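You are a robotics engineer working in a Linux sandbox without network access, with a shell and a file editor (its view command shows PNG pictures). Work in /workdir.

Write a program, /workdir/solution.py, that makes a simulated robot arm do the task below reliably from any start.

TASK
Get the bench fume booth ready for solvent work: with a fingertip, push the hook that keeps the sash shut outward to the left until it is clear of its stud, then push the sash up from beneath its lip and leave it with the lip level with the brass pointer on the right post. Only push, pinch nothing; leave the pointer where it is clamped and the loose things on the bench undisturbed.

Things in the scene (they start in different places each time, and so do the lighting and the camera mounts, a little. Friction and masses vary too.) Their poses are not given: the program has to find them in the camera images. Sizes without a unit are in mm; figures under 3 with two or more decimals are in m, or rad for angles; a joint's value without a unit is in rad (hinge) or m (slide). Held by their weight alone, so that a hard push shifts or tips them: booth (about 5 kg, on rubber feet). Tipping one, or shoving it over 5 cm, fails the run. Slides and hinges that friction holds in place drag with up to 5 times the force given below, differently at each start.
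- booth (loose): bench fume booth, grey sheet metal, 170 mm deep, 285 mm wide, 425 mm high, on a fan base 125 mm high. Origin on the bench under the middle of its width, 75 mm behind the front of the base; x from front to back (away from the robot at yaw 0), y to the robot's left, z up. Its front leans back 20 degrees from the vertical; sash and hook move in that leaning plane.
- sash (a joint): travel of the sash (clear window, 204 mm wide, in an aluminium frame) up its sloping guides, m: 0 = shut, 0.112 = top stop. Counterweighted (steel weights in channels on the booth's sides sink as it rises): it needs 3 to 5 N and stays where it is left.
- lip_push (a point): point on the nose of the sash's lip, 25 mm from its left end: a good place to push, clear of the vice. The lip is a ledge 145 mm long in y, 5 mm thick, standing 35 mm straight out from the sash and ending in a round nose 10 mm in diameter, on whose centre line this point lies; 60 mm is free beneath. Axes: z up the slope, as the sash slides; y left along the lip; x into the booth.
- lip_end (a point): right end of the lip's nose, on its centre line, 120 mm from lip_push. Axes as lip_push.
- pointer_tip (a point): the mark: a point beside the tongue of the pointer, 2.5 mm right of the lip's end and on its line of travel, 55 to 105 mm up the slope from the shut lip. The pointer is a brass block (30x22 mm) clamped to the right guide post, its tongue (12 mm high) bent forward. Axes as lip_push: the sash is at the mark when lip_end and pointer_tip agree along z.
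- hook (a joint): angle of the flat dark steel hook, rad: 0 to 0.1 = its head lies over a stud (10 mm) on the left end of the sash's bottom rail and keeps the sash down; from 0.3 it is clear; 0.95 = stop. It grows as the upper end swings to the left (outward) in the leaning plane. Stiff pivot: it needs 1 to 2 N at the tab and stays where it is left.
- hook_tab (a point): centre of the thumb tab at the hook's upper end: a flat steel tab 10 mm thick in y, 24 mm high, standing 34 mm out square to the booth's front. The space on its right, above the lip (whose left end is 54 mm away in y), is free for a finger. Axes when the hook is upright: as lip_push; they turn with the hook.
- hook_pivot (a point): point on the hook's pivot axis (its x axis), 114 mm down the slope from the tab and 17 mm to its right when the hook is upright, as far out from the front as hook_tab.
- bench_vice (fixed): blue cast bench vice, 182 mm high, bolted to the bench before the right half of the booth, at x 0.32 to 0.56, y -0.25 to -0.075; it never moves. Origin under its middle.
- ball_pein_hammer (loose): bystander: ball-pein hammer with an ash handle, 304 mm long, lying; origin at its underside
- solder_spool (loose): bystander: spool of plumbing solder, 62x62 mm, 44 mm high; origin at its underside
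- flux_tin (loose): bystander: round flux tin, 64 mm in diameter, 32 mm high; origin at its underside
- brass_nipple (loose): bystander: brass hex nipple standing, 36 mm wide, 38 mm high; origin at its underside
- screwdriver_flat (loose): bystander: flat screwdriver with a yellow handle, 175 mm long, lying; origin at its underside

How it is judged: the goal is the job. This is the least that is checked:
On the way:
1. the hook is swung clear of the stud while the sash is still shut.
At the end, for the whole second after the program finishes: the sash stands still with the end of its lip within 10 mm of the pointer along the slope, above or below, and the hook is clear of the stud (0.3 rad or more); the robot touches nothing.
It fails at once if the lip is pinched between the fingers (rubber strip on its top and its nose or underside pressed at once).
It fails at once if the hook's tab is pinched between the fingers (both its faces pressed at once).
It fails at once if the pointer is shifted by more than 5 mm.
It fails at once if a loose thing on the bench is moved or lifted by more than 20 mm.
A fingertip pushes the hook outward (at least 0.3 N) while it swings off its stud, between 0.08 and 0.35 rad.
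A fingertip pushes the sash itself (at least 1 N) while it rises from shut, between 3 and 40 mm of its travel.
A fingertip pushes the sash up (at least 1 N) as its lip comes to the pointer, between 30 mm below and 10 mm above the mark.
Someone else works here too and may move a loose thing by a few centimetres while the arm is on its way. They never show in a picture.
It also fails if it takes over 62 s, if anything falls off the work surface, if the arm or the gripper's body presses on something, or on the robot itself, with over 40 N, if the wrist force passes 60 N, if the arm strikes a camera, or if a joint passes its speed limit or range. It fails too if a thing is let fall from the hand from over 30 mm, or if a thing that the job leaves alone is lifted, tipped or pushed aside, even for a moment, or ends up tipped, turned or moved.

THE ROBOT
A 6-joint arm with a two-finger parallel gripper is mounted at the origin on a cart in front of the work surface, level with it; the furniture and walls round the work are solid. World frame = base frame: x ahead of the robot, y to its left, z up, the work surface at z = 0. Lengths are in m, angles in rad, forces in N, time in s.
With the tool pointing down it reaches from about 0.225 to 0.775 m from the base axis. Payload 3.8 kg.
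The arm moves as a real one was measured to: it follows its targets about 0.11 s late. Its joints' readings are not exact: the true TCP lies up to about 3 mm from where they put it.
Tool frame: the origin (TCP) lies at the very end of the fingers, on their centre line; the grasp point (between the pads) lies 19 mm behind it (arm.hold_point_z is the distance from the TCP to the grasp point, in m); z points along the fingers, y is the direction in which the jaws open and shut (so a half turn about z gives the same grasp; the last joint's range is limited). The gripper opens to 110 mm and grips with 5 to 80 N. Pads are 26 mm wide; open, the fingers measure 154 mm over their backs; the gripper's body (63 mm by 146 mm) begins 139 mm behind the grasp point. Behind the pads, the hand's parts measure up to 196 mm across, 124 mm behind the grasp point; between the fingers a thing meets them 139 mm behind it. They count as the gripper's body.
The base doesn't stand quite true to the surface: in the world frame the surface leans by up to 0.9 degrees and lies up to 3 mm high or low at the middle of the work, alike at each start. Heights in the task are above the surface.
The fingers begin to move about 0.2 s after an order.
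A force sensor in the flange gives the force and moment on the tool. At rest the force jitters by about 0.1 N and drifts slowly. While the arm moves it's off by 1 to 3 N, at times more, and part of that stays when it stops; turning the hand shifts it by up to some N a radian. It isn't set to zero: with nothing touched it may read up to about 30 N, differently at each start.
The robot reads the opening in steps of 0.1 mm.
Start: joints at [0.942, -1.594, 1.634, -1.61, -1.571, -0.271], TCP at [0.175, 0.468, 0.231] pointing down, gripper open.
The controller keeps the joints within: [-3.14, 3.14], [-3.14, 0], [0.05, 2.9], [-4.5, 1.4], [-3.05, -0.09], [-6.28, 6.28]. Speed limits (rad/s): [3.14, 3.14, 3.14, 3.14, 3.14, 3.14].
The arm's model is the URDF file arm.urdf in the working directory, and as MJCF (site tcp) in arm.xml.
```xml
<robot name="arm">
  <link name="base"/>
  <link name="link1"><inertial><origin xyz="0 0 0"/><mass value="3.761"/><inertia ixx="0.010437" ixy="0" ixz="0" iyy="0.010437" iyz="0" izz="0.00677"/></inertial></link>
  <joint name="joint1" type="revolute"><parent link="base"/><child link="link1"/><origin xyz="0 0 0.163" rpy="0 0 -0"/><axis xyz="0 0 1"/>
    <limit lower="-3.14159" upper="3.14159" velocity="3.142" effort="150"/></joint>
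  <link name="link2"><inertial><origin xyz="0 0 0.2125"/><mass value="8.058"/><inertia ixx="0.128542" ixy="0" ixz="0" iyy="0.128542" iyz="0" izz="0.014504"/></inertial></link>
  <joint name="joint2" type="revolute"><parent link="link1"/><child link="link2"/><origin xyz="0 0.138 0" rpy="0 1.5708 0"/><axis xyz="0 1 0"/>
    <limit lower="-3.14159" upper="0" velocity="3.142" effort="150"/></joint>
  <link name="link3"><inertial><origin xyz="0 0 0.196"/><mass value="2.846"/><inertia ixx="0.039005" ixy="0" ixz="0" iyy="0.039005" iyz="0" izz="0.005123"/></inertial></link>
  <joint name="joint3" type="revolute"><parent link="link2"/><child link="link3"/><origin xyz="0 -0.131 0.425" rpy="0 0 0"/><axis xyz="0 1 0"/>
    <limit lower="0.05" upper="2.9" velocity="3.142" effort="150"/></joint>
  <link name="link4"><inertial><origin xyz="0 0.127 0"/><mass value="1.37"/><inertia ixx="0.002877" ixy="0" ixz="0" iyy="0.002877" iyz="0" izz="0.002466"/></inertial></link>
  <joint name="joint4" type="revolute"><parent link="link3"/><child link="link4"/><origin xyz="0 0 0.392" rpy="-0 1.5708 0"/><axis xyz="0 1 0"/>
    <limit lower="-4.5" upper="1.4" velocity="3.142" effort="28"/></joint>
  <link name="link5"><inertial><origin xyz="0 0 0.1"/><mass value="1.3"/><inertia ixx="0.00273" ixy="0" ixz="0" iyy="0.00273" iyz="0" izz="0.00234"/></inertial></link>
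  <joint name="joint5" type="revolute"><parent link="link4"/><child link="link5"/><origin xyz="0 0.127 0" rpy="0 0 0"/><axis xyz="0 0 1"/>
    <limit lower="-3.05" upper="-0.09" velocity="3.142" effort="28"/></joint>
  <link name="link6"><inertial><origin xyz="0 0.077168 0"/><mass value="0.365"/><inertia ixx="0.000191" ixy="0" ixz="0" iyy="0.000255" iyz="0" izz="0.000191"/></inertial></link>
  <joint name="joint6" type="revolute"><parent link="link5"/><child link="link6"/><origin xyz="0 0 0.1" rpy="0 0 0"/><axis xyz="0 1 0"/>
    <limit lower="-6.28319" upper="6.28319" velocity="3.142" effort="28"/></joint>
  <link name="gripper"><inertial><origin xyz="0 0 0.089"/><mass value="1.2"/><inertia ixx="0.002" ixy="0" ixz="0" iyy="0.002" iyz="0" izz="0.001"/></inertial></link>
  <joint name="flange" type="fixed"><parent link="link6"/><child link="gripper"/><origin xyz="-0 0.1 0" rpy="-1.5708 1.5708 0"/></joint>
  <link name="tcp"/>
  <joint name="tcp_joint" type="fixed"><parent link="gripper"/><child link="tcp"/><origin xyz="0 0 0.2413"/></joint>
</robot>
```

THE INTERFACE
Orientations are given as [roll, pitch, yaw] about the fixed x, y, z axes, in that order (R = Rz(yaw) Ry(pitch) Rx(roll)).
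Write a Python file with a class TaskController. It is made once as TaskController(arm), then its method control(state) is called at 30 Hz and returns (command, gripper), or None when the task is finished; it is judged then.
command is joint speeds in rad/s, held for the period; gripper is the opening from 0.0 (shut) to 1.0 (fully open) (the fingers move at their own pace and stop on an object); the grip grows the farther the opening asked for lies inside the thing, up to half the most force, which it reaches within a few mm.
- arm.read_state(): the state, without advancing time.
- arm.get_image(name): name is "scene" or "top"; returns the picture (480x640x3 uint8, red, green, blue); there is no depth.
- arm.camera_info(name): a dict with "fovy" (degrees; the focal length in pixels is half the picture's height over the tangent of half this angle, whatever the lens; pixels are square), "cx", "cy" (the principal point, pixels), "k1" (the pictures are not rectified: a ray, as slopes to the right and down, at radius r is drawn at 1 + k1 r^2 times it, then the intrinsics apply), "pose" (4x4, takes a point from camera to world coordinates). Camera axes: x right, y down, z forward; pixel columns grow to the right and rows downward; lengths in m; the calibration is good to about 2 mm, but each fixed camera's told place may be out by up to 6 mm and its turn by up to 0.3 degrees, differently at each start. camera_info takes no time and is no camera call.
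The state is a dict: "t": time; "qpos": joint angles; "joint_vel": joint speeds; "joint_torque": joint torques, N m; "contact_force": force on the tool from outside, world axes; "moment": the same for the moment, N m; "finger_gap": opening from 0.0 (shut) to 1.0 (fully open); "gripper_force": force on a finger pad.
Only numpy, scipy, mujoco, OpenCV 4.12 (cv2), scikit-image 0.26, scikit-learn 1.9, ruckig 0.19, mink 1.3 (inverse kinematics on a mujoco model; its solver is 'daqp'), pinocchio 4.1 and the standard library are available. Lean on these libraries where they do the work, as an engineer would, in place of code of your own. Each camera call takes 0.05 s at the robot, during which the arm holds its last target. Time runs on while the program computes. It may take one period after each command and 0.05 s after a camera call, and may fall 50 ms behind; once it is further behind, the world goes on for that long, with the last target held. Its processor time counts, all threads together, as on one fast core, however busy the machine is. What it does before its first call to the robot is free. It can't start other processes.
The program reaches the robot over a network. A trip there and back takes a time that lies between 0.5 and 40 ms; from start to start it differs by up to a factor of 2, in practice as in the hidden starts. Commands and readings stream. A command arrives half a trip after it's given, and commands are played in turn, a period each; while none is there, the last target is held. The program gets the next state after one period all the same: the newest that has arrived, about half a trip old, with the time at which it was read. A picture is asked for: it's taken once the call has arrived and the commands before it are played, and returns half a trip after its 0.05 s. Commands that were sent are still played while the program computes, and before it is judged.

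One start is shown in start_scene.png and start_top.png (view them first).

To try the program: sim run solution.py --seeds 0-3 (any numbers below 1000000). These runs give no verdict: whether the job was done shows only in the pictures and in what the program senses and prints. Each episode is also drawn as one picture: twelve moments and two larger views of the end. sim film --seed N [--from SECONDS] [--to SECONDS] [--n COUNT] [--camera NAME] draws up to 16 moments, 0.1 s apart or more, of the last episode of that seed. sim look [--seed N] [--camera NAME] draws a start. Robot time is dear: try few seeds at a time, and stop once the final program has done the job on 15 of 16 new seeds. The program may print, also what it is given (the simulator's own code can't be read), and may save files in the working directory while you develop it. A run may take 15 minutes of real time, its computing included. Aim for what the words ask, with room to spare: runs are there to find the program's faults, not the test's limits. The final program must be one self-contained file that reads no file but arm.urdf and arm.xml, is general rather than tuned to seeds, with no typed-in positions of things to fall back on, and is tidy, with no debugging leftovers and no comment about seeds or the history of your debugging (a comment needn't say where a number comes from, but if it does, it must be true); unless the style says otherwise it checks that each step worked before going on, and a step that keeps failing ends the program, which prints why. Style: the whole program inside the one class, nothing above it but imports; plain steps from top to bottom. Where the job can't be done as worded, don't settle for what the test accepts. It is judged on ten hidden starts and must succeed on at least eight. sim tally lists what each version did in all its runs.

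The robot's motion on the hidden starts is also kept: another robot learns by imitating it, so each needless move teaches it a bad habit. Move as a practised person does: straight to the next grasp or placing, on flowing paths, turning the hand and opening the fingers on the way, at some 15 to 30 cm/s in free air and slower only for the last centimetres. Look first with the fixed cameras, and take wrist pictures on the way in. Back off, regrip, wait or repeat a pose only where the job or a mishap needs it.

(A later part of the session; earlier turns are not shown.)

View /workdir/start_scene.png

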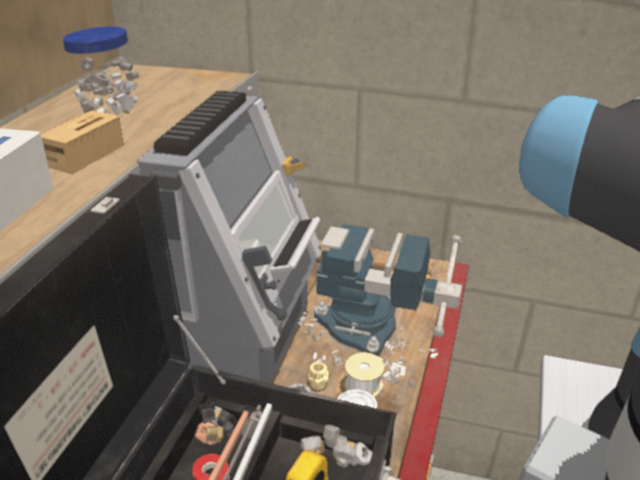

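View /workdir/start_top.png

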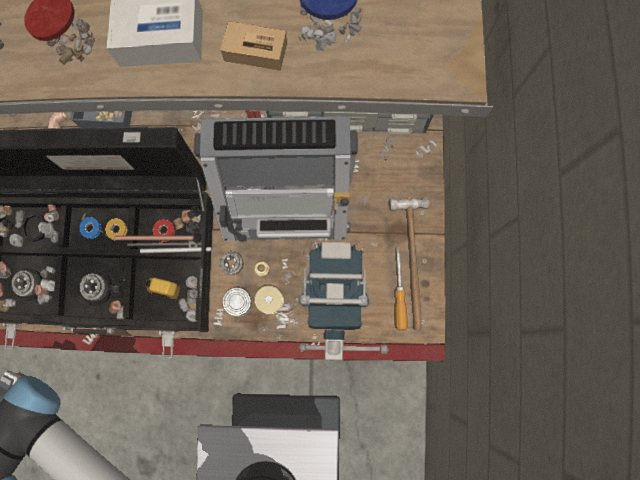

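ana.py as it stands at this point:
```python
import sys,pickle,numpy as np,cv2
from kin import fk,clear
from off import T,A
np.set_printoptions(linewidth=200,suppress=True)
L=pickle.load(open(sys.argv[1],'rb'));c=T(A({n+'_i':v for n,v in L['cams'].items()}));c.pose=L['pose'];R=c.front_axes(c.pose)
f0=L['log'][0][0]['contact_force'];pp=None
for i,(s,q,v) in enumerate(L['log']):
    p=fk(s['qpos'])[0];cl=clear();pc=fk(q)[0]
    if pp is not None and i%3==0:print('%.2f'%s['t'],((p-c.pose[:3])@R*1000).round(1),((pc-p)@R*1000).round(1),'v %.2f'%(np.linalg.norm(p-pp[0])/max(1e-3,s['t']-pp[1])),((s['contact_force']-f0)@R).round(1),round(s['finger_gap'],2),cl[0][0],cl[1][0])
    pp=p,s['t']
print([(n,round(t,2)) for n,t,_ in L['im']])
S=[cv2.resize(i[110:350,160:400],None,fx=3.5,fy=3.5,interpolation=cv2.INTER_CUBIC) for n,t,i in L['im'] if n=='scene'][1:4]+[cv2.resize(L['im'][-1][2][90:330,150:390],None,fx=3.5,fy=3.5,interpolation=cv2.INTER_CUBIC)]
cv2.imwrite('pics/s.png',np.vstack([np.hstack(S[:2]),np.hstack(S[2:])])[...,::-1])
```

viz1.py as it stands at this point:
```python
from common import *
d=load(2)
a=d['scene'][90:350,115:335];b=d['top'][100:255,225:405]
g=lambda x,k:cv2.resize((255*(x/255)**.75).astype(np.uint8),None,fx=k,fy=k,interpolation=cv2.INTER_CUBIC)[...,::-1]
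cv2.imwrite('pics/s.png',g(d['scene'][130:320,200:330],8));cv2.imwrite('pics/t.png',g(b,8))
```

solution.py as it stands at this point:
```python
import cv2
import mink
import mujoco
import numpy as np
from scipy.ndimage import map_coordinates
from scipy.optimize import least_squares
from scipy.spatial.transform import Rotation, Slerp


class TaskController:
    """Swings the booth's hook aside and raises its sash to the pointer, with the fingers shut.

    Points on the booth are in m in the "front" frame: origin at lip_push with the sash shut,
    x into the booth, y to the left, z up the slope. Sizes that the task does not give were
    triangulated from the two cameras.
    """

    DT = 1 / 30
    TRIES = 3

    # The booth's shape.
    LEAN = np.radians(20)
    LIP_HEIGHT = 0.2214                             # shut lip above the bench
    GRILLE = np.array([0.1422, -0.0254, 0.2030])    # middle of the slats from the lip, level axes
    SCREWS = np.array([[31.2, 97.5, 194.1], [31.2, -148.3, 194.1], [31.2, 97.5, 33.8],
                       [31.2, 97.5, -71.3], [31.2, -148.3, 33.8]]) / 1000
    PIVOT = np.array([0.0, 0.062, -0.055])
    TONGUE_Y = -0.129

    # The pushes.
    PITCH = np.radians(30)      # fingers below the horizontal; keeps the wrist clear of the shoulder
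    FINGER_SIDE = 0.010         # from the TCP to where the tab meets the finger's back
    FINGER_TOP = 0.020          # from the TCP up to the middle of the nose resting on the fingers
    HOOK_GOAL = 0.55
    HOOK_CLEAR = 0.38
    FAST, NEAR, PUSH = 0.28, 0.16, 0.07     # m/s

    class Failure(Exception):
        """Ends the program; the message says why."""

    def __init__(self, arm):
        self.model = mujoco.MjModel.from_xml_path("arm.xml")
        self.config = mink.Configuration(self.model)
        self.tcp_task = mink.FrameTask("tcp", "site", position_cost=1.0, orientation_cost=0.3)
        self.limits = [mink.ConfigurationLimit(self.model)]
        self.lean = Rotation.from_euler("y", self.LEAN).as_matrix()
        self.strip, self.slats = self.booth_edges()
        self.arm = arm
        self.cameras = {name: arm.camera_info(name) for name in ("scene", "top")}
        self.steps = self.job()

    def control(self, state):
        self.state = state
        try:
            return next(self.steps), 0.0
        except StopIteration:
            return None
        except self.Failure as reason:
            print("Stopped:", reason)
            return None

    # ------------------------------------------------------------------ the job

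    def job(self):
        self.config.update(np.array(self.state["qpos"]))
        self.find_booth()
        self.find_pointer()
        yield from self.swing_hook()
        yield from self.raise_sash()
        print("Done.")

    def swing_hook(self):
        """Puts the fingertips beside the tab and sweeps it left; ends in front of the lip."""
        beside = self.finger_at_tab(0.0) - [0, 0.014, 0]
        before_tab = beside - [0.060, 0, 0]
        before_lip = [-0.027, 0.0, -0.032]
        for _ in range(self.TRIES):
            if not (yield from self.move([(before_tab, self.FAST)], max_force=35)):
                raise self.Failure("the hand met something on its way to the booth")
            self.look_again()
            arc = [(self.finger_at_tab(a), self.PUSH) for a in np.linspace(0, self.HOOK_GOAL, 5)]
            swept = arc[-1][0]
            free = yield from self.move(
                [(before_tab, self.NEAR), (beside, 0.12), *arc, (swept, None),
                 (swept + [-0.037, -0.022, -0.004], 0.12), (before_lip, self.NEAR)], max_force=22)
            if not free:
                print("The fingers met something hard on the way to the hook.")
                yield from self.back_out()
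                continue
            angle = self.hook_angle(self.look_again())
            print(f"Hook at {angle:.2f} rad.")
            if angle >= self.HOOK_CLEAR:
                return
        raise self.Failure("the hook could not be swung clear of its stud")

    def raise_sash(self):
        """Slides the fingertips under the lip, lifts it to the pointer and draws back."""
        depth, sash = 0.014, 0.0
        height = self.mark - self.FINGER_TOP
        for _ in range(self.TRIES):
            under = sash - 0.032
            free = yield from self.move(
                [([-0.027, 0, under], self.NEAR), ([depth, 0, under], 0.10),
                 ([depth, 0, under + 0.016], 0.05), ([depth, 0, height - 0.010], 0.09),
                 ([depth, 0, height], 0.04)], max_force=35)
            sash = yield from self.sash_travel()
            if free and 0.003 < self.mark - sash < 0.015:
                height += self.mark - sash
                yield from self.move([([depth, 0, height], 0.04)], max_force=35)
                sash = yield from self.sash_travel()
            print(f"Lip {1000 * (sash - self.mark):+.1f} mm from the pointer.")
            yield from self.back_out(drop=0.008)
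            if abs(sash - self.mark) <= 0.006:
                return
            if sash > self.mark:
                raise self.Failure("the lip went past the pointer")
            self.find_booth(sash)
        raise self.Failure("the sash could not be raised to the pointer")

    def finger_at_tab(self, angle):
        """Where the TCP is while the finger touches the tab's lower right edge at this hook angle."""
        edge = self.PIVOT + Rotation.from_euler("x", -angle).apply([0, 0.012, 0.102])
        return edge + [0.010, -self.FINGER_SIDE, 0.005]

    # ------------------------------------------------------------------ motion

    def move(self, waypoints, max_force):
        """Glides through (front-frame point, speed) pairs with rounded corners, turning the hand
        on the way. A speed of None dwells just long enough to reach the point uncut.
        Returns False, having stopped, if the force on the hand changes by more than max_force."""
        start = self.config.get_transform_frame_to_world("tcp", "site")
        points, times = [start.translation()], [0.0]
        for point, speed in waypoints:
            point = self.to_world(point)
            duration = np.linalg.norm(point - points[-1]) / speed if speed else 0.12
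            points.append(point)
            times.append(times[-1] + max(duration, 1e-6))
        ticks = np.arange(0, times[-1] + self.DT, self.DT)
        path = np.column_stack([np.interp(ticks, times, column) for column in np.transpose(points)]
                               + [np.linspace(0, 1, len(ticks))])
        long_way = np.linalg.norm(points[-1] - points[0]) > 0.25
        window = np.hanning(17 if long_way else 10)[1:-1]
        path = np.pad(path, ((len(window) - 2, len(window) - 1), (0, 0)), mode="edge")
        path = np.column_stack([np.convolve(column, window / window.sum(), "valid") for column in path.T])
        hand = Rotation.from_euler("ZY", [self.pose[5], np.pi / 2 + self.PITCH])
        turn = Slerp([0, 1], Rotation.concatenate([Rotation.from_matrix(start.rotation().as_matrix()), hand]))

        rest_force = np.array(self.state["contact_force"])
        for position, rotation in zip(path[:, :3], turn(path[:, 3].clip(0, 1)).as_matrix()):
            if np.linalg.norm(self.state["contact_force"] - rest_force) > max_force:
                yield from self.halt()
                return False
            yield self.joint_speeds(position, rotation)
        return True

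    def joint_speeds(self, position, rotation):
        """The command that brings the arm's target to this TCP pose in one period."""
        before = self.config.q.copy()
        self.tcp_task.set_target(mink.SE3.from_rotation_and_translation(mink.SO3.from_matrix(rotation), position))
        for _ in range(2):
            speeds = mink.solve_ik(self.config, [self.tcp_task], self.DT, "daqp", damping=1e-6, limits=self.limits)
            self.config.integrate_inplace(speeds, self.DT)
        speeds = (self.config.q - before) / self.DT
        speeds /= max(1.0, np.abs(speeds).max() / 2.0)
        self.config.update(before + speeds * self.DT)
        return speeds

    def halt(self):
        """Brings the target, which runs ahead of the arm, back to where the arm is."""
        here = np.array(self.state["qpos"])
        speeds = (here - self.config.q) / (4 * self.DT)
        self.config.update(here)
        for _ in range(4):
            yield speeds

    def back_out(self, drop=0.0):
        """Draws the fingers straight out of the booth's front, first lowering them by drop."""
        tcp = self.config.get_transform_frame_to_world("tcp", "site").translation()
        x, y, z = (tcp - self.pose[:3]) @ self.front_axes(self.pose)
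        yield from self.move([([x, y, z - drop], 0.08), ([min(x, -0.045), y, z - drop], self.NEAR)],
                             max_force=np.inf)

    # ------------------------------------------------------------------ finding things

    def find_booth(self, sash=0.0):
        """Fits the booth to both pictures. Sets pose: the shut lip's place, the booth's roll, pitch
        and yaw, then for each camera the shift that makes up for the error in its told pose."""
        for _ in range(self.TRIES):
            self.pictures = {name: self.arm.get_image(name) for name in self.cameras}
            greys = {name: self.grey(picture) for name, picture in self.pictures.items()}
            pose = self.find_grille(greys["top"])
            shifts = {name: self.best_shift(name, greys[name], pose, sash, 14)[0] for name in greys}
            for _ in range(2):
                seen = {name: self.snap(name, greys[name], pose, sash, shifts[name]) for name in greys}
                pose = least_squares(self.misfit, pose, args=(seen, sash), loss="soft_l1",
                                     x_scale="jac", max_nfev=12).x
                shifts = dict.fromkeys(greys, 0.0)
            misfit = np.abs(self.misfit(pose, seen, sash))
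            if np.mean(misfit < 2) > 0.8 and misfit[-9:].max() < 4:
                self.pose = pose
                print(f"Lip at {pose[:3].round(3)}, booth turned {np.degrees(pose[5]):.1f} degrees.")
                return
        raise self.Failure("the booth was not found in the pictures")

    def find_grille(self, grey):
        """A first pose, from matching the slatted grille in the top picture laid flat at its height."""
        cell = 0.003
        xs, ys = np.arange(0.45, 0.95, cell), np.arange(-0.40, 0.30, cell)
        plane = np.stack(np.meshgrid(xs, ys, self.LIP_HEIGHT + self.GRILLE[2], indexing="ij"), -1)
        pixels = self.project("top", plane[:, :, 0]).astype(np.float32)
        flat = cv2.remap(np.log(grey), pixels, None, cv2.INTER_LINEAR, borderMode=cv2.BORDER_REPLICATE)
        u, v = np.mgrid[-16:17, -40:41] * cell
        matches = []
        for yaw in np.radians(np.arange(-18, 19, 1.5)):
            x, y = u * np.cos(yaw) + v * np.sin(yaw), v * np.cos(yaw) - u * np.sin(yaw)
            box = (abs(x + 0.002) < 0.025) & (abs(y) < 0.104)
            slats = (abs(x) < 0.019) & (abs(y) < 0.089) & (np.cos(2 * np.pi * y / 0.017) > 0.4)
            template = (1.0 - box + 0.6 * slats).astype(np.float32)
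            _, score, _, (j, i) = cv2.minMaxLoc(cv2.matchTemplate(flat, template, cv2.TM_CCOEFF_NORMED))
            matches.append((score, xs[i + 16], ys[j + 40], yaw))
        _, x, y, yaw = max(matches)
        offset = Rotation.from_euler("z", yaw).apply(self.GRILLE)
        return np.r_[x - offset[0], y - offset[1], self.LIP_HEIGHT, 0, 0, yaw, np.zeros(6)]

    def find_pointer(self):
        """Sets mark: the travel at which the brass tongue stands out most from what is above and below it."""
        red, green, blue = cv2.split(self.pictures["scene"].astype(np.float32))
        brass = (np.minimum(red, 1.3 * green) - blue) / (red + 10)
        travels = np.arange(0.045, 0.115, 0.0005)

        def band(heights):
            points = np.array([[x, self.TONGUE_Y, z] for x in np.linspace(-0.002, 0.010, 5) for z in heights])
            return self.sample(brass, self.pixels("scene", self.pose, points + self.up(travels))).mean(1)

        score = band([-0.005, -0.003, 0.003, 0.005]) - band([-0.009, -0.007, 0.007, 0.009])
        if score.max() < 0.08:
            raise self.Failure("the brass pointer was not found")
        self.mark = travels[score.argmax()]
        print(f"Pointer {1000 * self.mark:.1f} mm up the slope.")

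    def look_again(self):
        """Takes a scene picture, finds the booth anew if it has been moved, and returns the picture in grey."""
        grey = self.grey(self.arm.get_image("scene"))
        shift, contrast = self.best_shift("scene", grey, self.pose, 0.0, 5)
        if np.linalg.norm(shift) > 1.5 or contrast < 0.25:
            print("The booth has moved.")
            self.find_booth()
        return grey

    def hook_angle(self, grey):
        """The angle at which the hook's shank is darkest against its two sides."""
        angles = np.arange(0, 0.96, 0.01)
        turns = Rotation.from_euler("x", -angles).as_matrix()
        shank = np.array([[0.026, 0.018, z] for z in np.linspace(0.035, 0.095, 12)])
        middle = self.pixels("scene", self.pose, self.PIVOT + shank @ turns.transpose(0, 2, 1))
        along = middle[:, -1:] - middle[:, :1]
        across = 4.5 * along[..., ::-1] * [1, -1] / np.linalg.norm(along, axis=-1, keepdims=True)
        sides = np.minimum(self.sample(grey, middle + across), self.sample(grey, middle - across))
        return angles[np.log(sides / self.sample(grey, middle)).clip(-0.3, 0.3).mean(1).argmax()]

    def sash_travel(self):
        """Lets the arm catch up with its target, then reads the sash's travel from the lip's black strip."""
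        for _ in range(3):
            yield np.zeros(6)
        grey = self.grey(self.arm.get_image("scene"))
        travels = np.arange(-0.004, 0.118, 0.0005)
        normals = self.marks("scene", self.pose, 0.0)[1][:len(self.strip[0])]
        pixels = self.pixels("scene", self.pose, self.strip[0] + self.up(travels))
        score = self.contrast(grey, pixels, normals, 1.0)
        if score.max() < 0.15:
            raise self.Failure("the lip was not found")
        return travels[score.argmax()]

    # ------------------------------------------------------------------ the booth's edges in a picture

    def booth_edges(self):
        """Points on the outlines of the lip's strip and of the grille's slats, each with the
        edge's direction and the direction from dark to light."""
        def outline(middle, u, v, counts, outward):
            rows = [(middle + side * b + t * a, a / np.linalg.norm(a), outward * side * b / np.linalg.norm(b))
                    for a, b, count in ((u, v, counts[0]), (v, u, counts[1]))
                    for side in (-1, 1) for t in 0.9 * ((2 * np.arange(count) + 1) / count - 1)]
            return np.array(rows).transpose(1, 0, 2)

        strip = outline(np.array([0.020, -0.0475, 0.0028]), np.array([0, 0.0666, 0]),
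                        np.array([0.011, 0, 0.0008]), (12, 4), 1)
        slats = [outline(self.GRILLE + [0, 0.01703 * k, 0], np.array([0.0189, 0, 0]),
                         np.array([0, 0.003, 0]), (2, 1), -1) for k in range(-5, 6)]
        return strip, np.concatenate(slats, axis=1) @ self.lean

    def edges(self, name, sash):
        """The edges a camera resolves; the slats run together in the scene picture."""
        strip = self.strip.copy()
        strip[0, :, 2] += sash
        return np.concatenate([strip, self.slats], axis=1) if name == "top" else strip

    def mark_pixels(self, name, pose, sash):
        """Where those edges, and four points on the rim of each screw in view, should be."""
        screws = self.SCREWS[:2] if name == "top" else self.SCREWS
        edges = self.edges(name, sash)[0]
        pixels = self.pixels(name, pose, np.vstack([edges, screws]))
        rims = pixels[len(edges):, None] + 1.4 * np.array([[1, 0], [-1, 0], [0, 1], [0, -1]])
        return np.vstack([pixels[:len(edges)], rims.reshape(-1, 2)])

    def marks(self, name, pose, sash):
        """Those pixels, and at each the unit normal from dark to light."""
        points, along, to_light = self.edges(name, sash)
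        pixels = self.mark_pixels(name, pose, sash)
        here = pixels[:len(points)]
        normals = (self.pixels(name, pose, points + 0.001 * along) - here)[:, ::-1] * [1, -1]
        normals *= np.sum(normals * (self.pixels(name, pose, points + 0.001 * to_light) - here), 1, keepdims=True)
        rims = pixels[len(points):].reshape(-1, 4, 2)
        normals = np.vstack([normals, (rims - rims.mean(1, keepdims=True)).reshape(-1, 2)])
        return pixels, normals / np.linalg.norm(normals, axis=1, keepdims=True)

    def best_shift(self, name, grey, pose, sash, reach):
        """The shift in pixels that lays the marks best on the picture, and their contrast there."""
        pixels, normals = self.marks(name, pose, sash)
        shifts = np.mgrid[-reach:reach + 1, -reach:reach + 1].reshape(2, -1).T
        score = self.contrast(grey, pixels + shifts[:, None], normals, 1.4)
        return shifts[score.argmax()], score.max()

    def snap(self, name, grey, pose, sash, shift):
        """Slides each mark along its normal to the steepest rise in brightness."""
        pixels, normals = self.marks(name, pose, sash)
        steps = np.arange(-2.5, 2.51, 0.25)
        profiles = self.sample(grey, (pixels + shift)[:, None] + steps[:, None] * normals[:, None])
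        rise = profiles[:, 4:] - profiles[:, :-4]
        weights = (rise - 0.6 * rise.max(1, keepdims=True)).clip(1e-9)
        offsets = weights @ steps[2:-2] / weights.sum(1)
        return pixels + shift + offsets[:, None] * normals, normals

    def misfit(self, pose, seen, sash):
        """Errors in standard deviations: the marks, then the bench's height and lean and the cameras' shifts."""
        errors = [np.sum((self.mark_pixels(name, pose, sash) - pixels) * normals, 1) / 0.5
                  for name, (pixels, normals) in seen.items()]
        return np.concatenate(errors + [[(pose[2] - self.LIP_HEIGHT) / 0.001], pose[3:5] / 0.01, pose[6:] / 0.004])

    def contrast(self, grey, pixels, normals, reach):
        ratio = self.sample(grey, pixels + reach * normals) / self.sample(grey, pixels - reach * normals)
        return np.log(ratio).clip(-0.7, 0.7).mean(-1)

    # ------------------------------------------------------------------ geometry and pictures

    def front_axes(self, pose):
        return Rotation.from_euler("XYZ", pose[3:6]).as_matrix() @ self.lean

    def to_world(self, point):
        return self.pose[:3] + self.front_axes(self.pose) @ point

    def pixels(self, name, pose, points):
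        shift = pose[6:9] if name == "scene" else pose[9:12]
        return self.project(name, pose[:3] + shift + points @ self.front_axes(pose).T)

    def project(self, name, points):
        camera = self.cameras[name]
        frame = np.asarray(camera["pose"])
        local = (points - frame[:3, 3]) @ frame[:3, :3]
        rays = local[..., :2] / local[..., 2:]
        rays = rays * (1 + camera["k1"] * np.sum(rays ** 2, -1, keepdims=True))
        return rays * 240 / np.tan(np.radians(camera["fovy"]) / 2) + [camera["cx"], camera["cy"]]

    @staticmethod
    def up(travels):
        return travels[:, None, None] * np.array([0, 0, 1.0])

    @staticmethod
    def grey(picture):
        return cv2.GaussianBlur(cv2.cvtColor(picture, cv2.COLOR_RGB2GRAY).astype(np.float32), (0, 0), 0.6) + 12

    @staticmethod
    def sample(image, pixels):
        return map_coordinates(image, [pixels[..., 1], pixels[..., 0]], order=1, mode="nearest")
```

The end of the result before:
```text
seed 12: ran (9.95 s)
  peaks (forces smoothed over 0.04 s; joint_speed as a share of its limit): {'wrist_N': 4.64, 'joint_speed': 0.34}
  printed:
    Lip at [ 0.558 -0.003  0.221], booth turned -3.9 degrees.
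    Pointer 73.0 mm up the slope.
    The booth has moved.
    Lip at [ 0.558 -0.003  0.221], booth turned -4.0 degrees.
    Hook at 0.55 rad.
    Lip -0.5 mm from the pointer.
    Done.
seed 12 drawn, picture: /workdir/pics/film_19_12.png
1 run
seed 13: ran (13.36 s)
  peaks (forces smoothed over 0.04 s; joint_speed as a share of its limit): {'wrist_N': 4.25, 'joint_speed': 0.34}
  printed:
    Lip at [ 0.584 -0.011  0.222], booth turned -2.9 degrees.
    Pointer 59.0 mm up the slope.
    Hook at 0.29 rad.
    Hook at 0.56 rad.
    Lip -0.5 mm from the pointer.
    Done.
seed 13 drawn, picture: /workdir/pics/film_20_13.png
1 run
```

```bash
cd /workdir; python3 - <<'E'
s=open('solution.py').read()
s=s.replace("triangulated from the two cameras.","measured in the two cameras' pictures.")
s=s.replace("    HOOK_GOAL = 0.55\n    HOOK_CLEAR = 0.38\n","    HOOK_GOAL = 0.55            # rad\n    HOOK_CLEAR = 0.38           # least angle accepted as clear of the stud\n")
open('solution.py','w').write(s)
E
sim run solution.py --seeds 100-103; sim run solution.py --seeds 104-107
```

```text
seed 100: ran (10.3 s)
  peaks (forces smoothed over 0.04 s; joint_speed as a share of its limit): {'wrist_N': 3.98, 'joint_speed': 0.33}
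  printed:
    Lip at [ 0.583 -0.032  0.222], booth turned -5.5 degrees.
    Pointer 104.0 mm up the slope.
    Hook at 0.50 rad.
    Lip -0.0 mm from the pointer.
    Done.
seed 101: ran (9.92 s)
  peaks (forces smoothed over 0.04 s; joint_speed as a share of its limit): {'wrist_N': 4.16, 'joint_speed': 0.34}
  printed:
    Lip at [ 0.589 -0.052  0.221], booth turned 1.1 degrees.
    Pointer 70.5 mm up the slope.
    Hook at 0.62 rad.
    Lip +2.0 mm from the pointer.
    Done.
seed 102: ran (9.87 s)
  peaks (forces smoothed over 0.04 s; joint_speed as a share of its limit): {'wrist_N': 4.82, 'joint_speed': 0.36}
  printed:
    Lip at [ 0.568 -0.048  0.221], booth turned 5.6 degrees.
    Pointer 70.0 mm up the slope.
    Hook at 0.55 rad.
    Lip +2.0 mm from the pointer.
    Done.
seed 103: ran (10.2 s)
  peaks (forces smoothed over 0.04 s; joint_speed as a share of its limit): {'wrist_N': 7.27, 'joint_speed': 0.39}
  printed:
    Lip at [ 0.557 -0.066  0.221], booth turned 4.1 degrees.
    Pointer 98.0 mm up the slope.
    Hook at 0.58 rad.
    Lip +0.5 mm from the pointer.
    Done.
seed 100 drawn, picture: /workdir/pics/film_24_100.png
seed 101 drawn, picture: /workdir/pics/film_24_101.png
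seed 102 drawn, picture: /workdir/pics/film_24_102.png
seed 103 drawn, picture: /workdir/pics/film_24_103.png
4 run
seed 104: ran (9.87 s)
  peaks (forces smoothed over 0.04 s; joint_speed as a share of its limit): {'wrist_N': 5.18, 'joint_speed': 0.34}
  printed:
    Lip at [ 0.581 -0.019  0.221], booth turned -4.3 degrees.
    Pointer 74.0 mm up the slope.
    Hook at 0.53 rad.
    Lip -2.0 mm from the pointer.
    Done.
seed 105: ran (9.87 s)
  peaks (forces smoothed over 0.04 s; joint_speed as a share of its limit): {'wrist_N': 4.03, 'joint_speed': 0.34}
  printed:
    Lip at [ 0.576 -0.004  0.222], booth turned -0.1 degrees.
    Pointer 75.5 mm up the slope.
    Hook at 0.61 rad.
    Lip +2.0 mm from the pointer.
    Done.
seed 106: ran (10.38 s)
  peaks (forces smoothed over 0.04 s; joint_speed as a share of its limit): {'wrist_N': 4.03, 'joint_speed': 0.35}
  printed:
    Lip at [ 0.589 -0.076  0.221], booth turned -0.5 degrees.
    Pointer 103.5 mm up the slope.
    Hook at 0.54 rad.
    Lip +1.0 mm from the pointer.
    Done.
seed 107: ran (9.99 s)
  peaks (forces smoothed over 0.04 s; joint_speed as a share of its limit): {'wrist_N': 3.81, 'joint_speed': 0.35}
  printed:
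    Lip at [ 0.575 -0.052  0.221], booth turned 2.6 degrees.
    Pointer 80.0 mm up the slope.
    Hook at 0.53 rad.
    Lip +2.0 mm from the pointer.
    Done.
seed 104 drawn, picture: /workdir/pics/film_28_104.png
seed 105 drawn, picture: /workdir/pics/film_28_105.png
seed 106 drawn, picture: /workdir/pics/film_28_106.png
seed 107 drawn, picture: /workdir/pics/film_28_107.png
4 run
```

View /workdir/pics/film_24_103.png

```bash
cd /workdir; sim film --seed 106 --from 5.4 --to 7.0 --n 12 --camera scene
```

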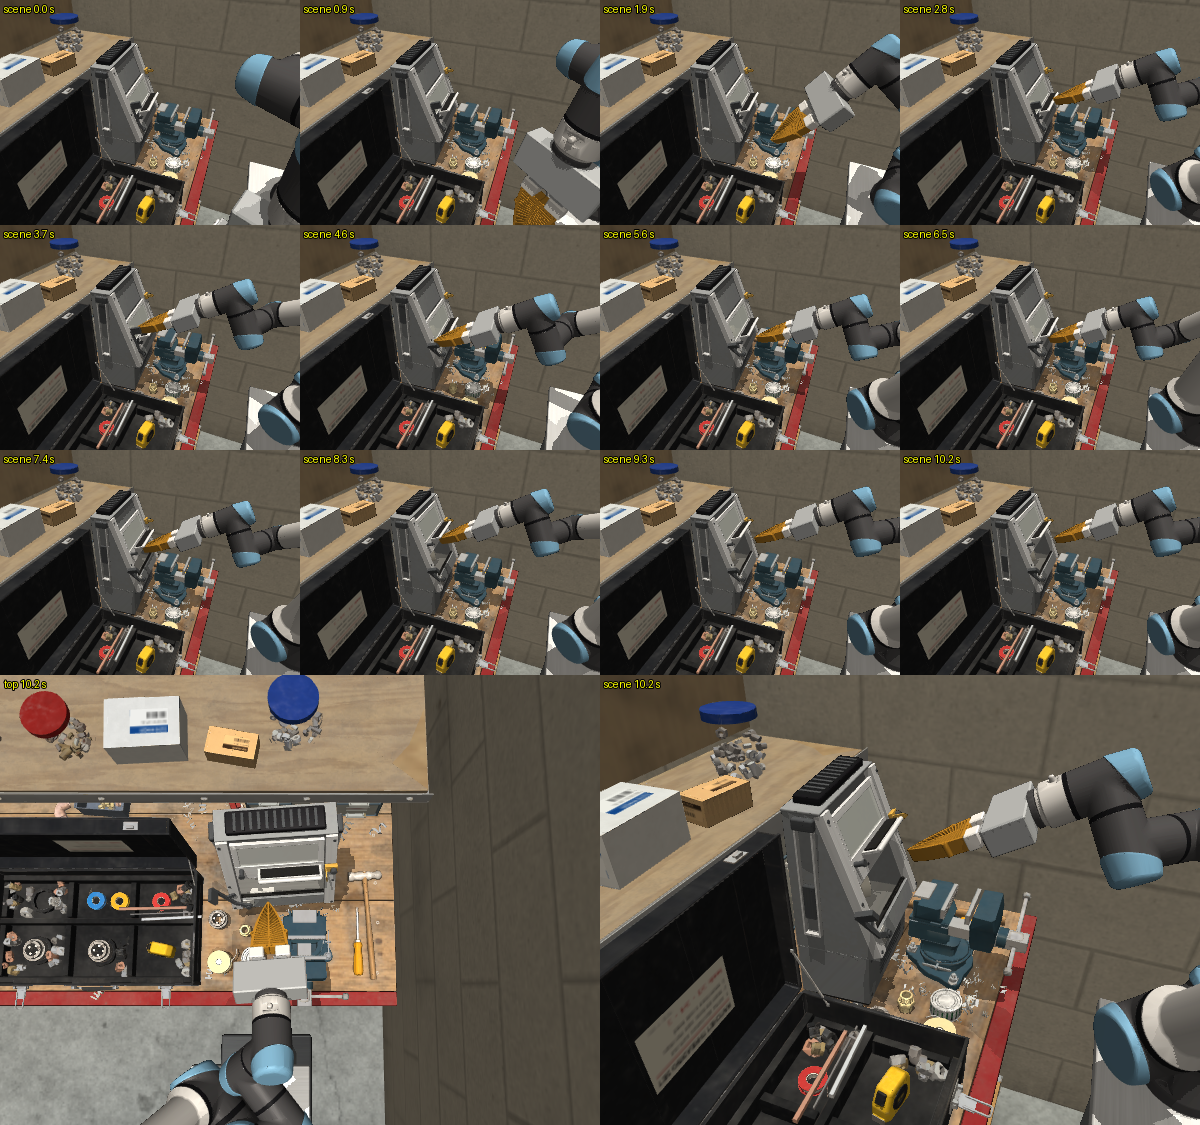

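```text
picture: /workdir/pics/part_0_106.png
```

View /workdir/pics/part_0_106.png

```bash
cd /workdir; sim run solution.py --seeds 108-111; sim run solution.py --seeds 112-115; sim tally
python3 - <<'E'
import cv2,glob,numpy as np
o=[]
for s in range(100,116):
    im=cv2.imread(glob.glob(f'pics/film_*_{s}.png')[0])[735:1015,740:1020];im=cv2.resize(im,None,fx=1.7,fy=1.7,interpolation=cv2.INTER_CUBIC);cv2.putText(im,str(s),(5,25),0,.8,(0,255,255),2);o.append(im)
cv2.imwrite('pics/s.png',np.vstack([np.hstack(o[i:i+4]) for i in range(0,16,4)]))
E
```

View /workdir/pics/s.png

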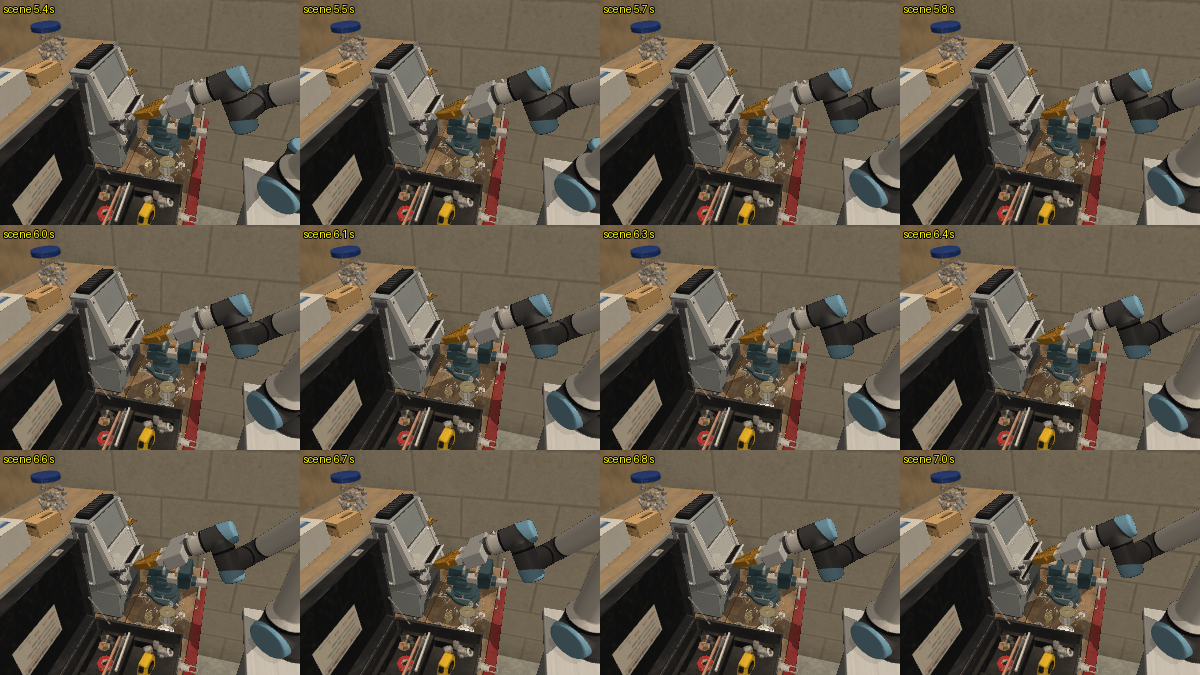

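```text
seed 108: ran (9.89 s)
  peaks (forces smoothed over 0.04 s; joint_speed as a share of its limit): {'wrist_N': 4.67, 'joint_speed': 0.34}
  printed:
    Lip at [ 0.58  -0.033  0.222], booth turned -1.8 degrees.
    Pointer 67.0 mm up the slope.
    Hook at 0.49 rad.
    Lip -1.0 mm from the pointer.
    Done.
seed 109: ran (10.02 s)
  peaks (forces smoothed over 0.04 s; joint_speed as a share of its limit): {'wrist_N': 4.67, 'joint_speed': 0.34}
  printed:
    Lip at [ 0.568 -0.016  0.221], booth turned -2.0 degrees.
    Pointer 85.0 mm up the slope.
    Hook at 0.53 rad.
    Lip -0.5 mm from the pointer.
    Done.
seed 110: ran (9.9 s)
  peaks (forces smoothed over 0.04 s; joint_speed as a share of its limit): {'wrist_N': 4.49, 'joint_speed': 0.34}
  printed:
    Lip at [ 0.58  -0.042  0.221], booth turned -0.1 degrees.
    Pointer 67.0 mm up the slope.
    Hook at 0.48 rad.
    Lip -2.5 mm from the pointer.
    Done.
seed 111: ran (10.14 s)
  peaks (forces smoothed over 0.04 s; joint_speed as a share of its limit): {'wrist_N': 5.81, 'joint_speed': 0.39}
  printed:
    Lip at [ 0.551 -0.072  0.221], booth turned 1.5 degrees.
    Pointer 93.5 mm up the slope.
    Hook at 0.53 rad.
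    Lip +0.5 mm from the pointer.
    Done.
seed 108 drawn, picture: /workdir/pics/film_32_108.png
seed 109 drawn, picture: /workdir/pics/film_32_109.png
seed 110 drawn, picture: /workdir/pics/film_32_110.png
seed 111 drawn, picture: /workdir/pics/film_32_111.png
4 run
seed 112: ran (9.64 s)
  peaks (forces smoothed over 0.04 s; joint_speed as a share of its limit): {'wrist_N': 4.37, 'joint_speed': 0.34}
  printed:
    Lip at [ 0.573 -0.024  0.222], booth turned -1.2 degrees.
    Pointer 56.0 mm up the slope.
    Hook at 0.58 rad.
    Lip +2.0 mm from the pointer.
    Done.
seed 113: ran (9.97 s)
  peaks (forces smoothed over 0.04 s; joint_speed as a share of its limit): {'wrist_N': 6.04, 'joint_speed': 0.38}
  printed:
    Lip at [ 0.551 -0.067  0.221], booth turned 1.2 degrees.
    Pointer 78.5 mm up the slope.
    Hook at 0.59 rad.
    Lip +2.5 mm from the pointer.
    Done.
seed 114: ran (10.17 s)
  peaks (forces smoothed over 0.04 s; joint_speed as a share of its limit): {'wrist_N': 3.41, 'joint_speed': 0.36}
  printed:
    Lip at [ 0.572 -0.072  0.221], booth turned 2.2 degrees.
    Pointer 85.5 mm up the slope.
    Hook at 0.54 rad.
    Lip -1.0 mm from the pointer.
    Done.
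seed 115: ran (9.77 s)
  peaks (forces smoothed over 0.04 s; joint_speed as a share of its limit): {'wrist_N': 4.29, 'joint_speed': 0.35}
  printed:
    Lip at [ 0.575 -0.045  0.221], booth turned 3.5 degrees.
    Pointer 55.5 mm up the slope.
    Hook at 0.53 rad.
    Lip +1.0 mm from the pointer.
    Done.
seed 112 drawn, picture: /workdir/pics/film_36_112.png
seed 113 drawn, picture: /workdir/pics/film_36_113.png
seed 114 drawn, picture: /workdir/pics/film_36_114.png
seed 115 drawn, picture: /workdir/pics/film_36_115.png
4 run
version 1, grab.py: 12 runs, on seeds 0-11; peak wrist force 0 N, highest fall 0 mm, largest shift of a thing to be left alone 5 mm
version 2, dbg.py: 1 runs, on seeds 0; peak wrist force 5 N, highest fall 0 mm, largest shift of a thing to be left alone 3 mm
version 3, dbg.py: 5 runs, on seeds 1-4,11; peak wrist force 7 N, highest fall 0 mm, largest shift of a thing to be left alone 3 mm
version 4, dbg.py: 1 runs, on seeds 12; peak wrist force 5 N, highest fall 0 mm, largest shift of a thing to be left alone 3 mm
version 5, dbg.py: 1 runs, on seeds 13; peak wrist force 4 N, highest fall 0 mm, largest shift of a thing to be left alone 3 mm
version 6, solution.py as it stands: 16 runs, on seeds 100-115; peak wrist force 7 N, highest fall 0 mm, largest shift of a thing to be left alone 3 mm
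```

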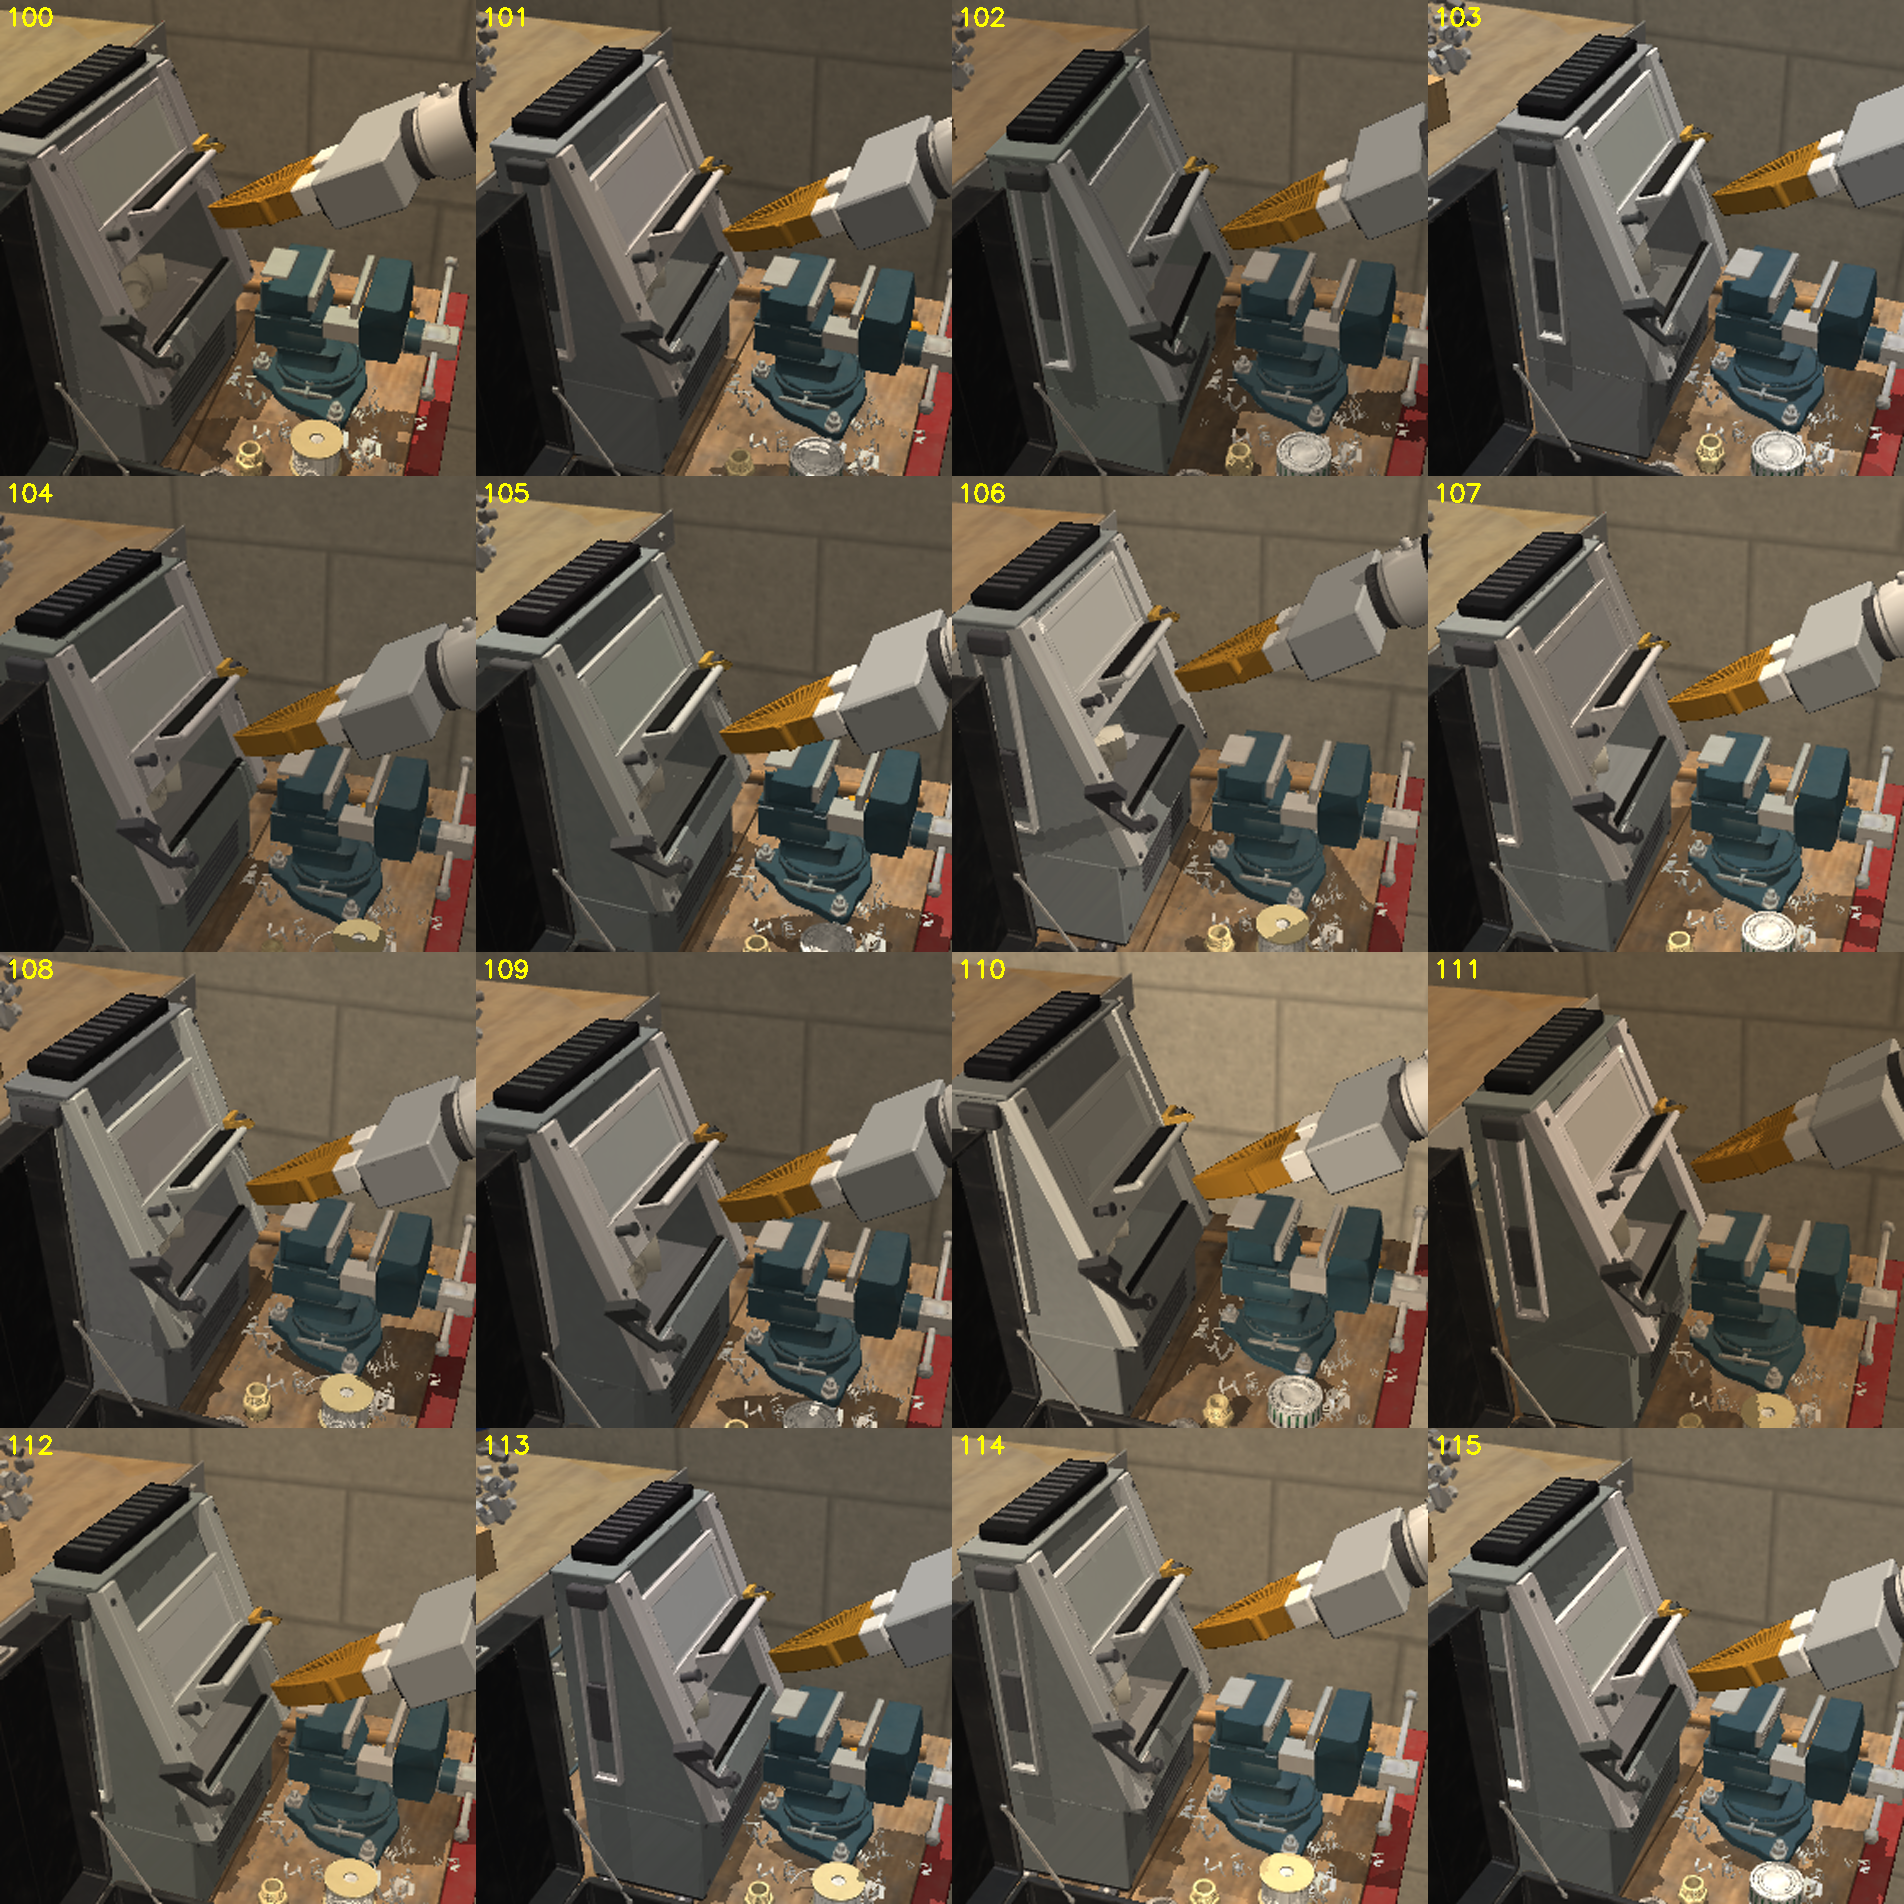

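```bash
cd /workdir; cat solution.py wrap.txt > dbg.py; rm logs/*; sim run dbg.py --seeds 103 | grep -v drawn; python3 ana2.py; python3 ana.py logs/*.pkl | sed -n '26,72p' | cut -c1-100
```

```text
seed 103: ran (10.32 s)
  peaks (forces smoothed over 0.04 s; joint_speed as a share of its limit): {'wrist_N': 7.27, 'joint_speed': 0.39}
  printed:
    Lip at [ 0.557 -0.066  0.221], booth turned 4.1 degrees.
    Pointer 98.0 mm up the slope.
    Hook at 0.58 rad.
    Lip +0.5 mm from the pointer.
    Done.
    logs/344930.pkl
1 run
logs/344930.pkl hookF [-1.6 -6.  -1. ] on y 59.1 between [2.  0.8 1.4] sashF [ 1.3 -0.1 -3.1] on z -19.6 [0.55, 0.55, 0.55] [np.float64(0.02), np.float64(0.02), np.float64(0.58), np.float64(0.58), np.float64(0.58)]
2.72 [-51.6  52.9  50.7] [ 1.6 -2.9  1.3] v 0.07 [-2.9 -3.2 -1.4] 0.0 0.073 0.1
2.88 [-50.   50.1  51.8] [ 1.8 -0.1  0.2] v 0.01 [-3.5 -2.6 -0.8] 0.0 0.073 0.1
2.98 [-49.2  50.   52. ] [ 9.3 -0.  -0. ] v 0.02 [-4.  -2.2 -0.7] 0.0 0.073 0.1
3.08 [-44.2  49.9  52.3] [16.2  0.1 -0.3] v 0.07 [-4.1 -2.1 -1.5] 0.0 0.073 0.099
3.18 [-34.3  49.8  52.3] [18.3  0.2 -0.3] v 0.11 [-3.9 -2.8 -1.4] 0.0 0.073 0.096
3.28 [-22.6  49.8  52.1] [18.6  0.2 -0.1] v 0.12 [-3.  -2.5 -0.5] 0.0 0.073 0.092
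3.38 [-10.6  49.9  52.1] [16.9  1.1 -0.1] v 0.12 [-2.9 -2.5 -1.2] 0.0 0.074 0.089
3.48 [ 0.7 50.3 52. ] [9.2 5.6 0. ] v 0.11 [-2.1 -2.9 -0.7] 0.0 0.074 0.086
3.58 [ 7.7 53.3 51.7] [2.3 9.5 0.1] v 0.07 [-2.3 -2.7 -0.5] 0.0 0.074 0.086
3.68 [ 9.7 59.1 51.7] [ 0.3 10.6 -0.8] v 0.06 [-4.6 -8.3 -0.8] 0.0 0.074 0.089
3.78 [ 9.9 65.4 51.1] [ 0.1 11.2 -1.6] v 0.07 [-5.2 -7.6 -2.2] 0.0 0.074 0.092
3.88 [10.  72.2 50. ] [ 0.  11.1 -2.4] v 0.07 [-5.3 -7.4 -2. ] 0.0 0.074 0.095
3.98 [10.  78.9 48.4] [ 0.  11.  -3.2] v 0.07 [-5.5 -8.  -2. ] 0.0 0.075 0.098
4.08 [10.  85.5 46.2] [-0.  10.7 -3.8] v 0.07 [-5.4 -8.  -2.5] 0.0 0.075 0.101
4.18 [10.  92.  43.6] [-0.  10.5 -4.4] v 0.07 [-5.7 -8.2 -2.2] 0.0 0.075 0.104
4.28 [10.  98.2 40.7] [-0.  10.2 -5.2] v 0.07 [-5.6 -8.3 -2.1] 0.0 0.075 0.108
4.38 [ 10.  104.3  37.3] [-0.   9.2 -5.2] v 0.07 [-5.5 -9.3 -1.7] 0.0 0.075 0.102
4.48 [ 10.  109.8  33.6] [-0.7  5.2 -3. ] v 0.06 [-5.1 -9.5 -2.9] 0.0 0.075 0.096
4.58 [  9.7 113.2  31.3] [-5.9 -1.4 -1.3] v 0.03 [-4.1 -8.2 -2. ] 0.0 0.075 0.0
4.68 [  6.6 113.   30.3] [-12.7  -7.   -1.4] v 0.05 [-2.1 -2.3 -1.1] 0.0 0.075 0.0
4.78 [ -1.1 108.9  29.3] [-15.2  -9.1  -1.5] v 0.10 [-2.2 -1.7 -0.3] 0.0 0.075 0.096
4.88 [-10.9 103.   28.3] [-13.6 -10.9  -3.2] v 0.12 [-2.7 -2.7 -1.4] 0.0 0.075 0.102
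4.98 [-20.2  96.2  26.7] [ -6.8 -15.9  -8.3] v 0.11 [-3.5 -2.3  0.1] 0.0 0.075 0.102
5.08 [-25.4  86.6  22.1] [ -1.6 -19.7 -12.2] v 0.13 [-4.4 -2.6  0.2] 0.0 0.074 0.092
5.18 [-26.7  74.   14.5] [ -0.3 -20.7 -13. ] v 0.15 [-3.1 -2.2 -0. ] 0.0 0.074 0.078
5.28 [-26.9  60.6   5.9] [ -0.1 -20.8 -13. ] v 0.16 [-3.2 -2.6 -0.6] 0.0 0.073 0.063
5.38 [-26.9  47.1  -2.6] [ -0.1 -20.8 -13. ] v 0.16 [-3.6 -1.9 -0.7] 0.0 0.072 0.047
5.48 [-26.9  33.5 -11.1] [ -0.1 -20.8 -12.9] v 0.16 [-3.2 -2.8 -0.4] 0.0 0.072 0.032
5.58 [-26.9  20.  -19.6] [ -0.1 -17.4 -10.8] v 0.16 [-3.  -2.9 -0.9] 0.0 0.071 0.0
5.68 [-26.9   8.  -27.1] [-0.1 -8.  -4.9] v 0.13 [-3.4 -2.9 -1.4] 0.0 0.071 0.012
5.85 [-27.    0.4 -31.8] [ 0.5 -0.4 -0.2] v 0.03 [-3.7 -2.5 -0.8] 0.0 0.071 0.007
5.95 [-26.8   0.  -32. ] [ 5.3 -0.  -0. ] v 0.01 [-3.5 -2.1 -0.4] 0.0 0.071 0.007
6.05 [-24.1  -0.1 -31.8] [12.1  0.1 -0.2] v 0.04 [-4.3 -2.4 -0.6] 0.0 0.071 0.006
6.15 [-16.9  -0.2 -31.8] [14.9  0.2 -0.2] v 0.08 [-4.  -2.3 -0.6] 0.0 0.071 0.0
6.25 [ -7.4  -0.2 -31.9] [15.1  0.2  0. ] v 0.10 [-3.5 -2.3 -0.6] 0.0 0.071 0.001
6.35 [  2.3  -0.1 -31.9] [10.9  0.1  2.3] v 0.10 [-2.7 -2.  -1.1] 0.0 0.07 -0.003
6.45 [ 10.  -0. -31.] [4. 0. 6.] v 0.07 [-2.1 -2.1 -1.2] 0.0 0.07 -0.004
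6.55 [ 13.3   0.1 -27.6] [ 0.7 -0.1  7.7] v 0.05 [-2.8 -2.6 -1.5] 0.0 0.07 -0.002
6.65 [ 13.9   0.  -22.8] [ 0.1 -0.   9.1] v 0.05 [-3.  -2.5 -1. ] 0.0 0.07 0.002
6.75 [ 14.    0.  -17.6] [-0.  -0.  12.4] v 0.06 [-3.9 -2.9 -4.3] 0.0 0.071 0.007
6.85 [ 14.1  -0.  -10.3] [-0.1  0.  14.1] v 0.08 [-3.8 -2.2 -4.3] 0.0 0.071 0.014
6.95 [14.1 -0.  -1.6] [-0.1  0.  14.4] v 0.09 [-2.6 -2.2 -4.8] 0.0 0.071 0.022
7.05 [14.1 -0.1  7.4] [-0.1  0.1 14.4] v 0.09 [-2.3 -2.2 -4.5] 0.0 0.072 0.031
7.15 [14.1 -0.1 16.4] [-0.1  0.1 14.4] v 0.09 [-2.6 -2.5 -3.7] 0.0 0.072 0.04
7.25 [14.1 -0.1 25.4] [-0.1  0.1 14.4] v 0.09 [-1.8 -2.7 -4.5] 0.0 0.072 0.0
7.35 [14.1 -0.1 34.4] [-0.1  0.1 14.4] v 0.09 [-1.5 -3.3 -4.2] 0.0 0.072 0.058
7.45 [14.1 -0.1 43.3] [-0.1  0.1 14.4] v 0.09 [-1.7 -2.5 -4.2] 0.0 0.073 0.067
```

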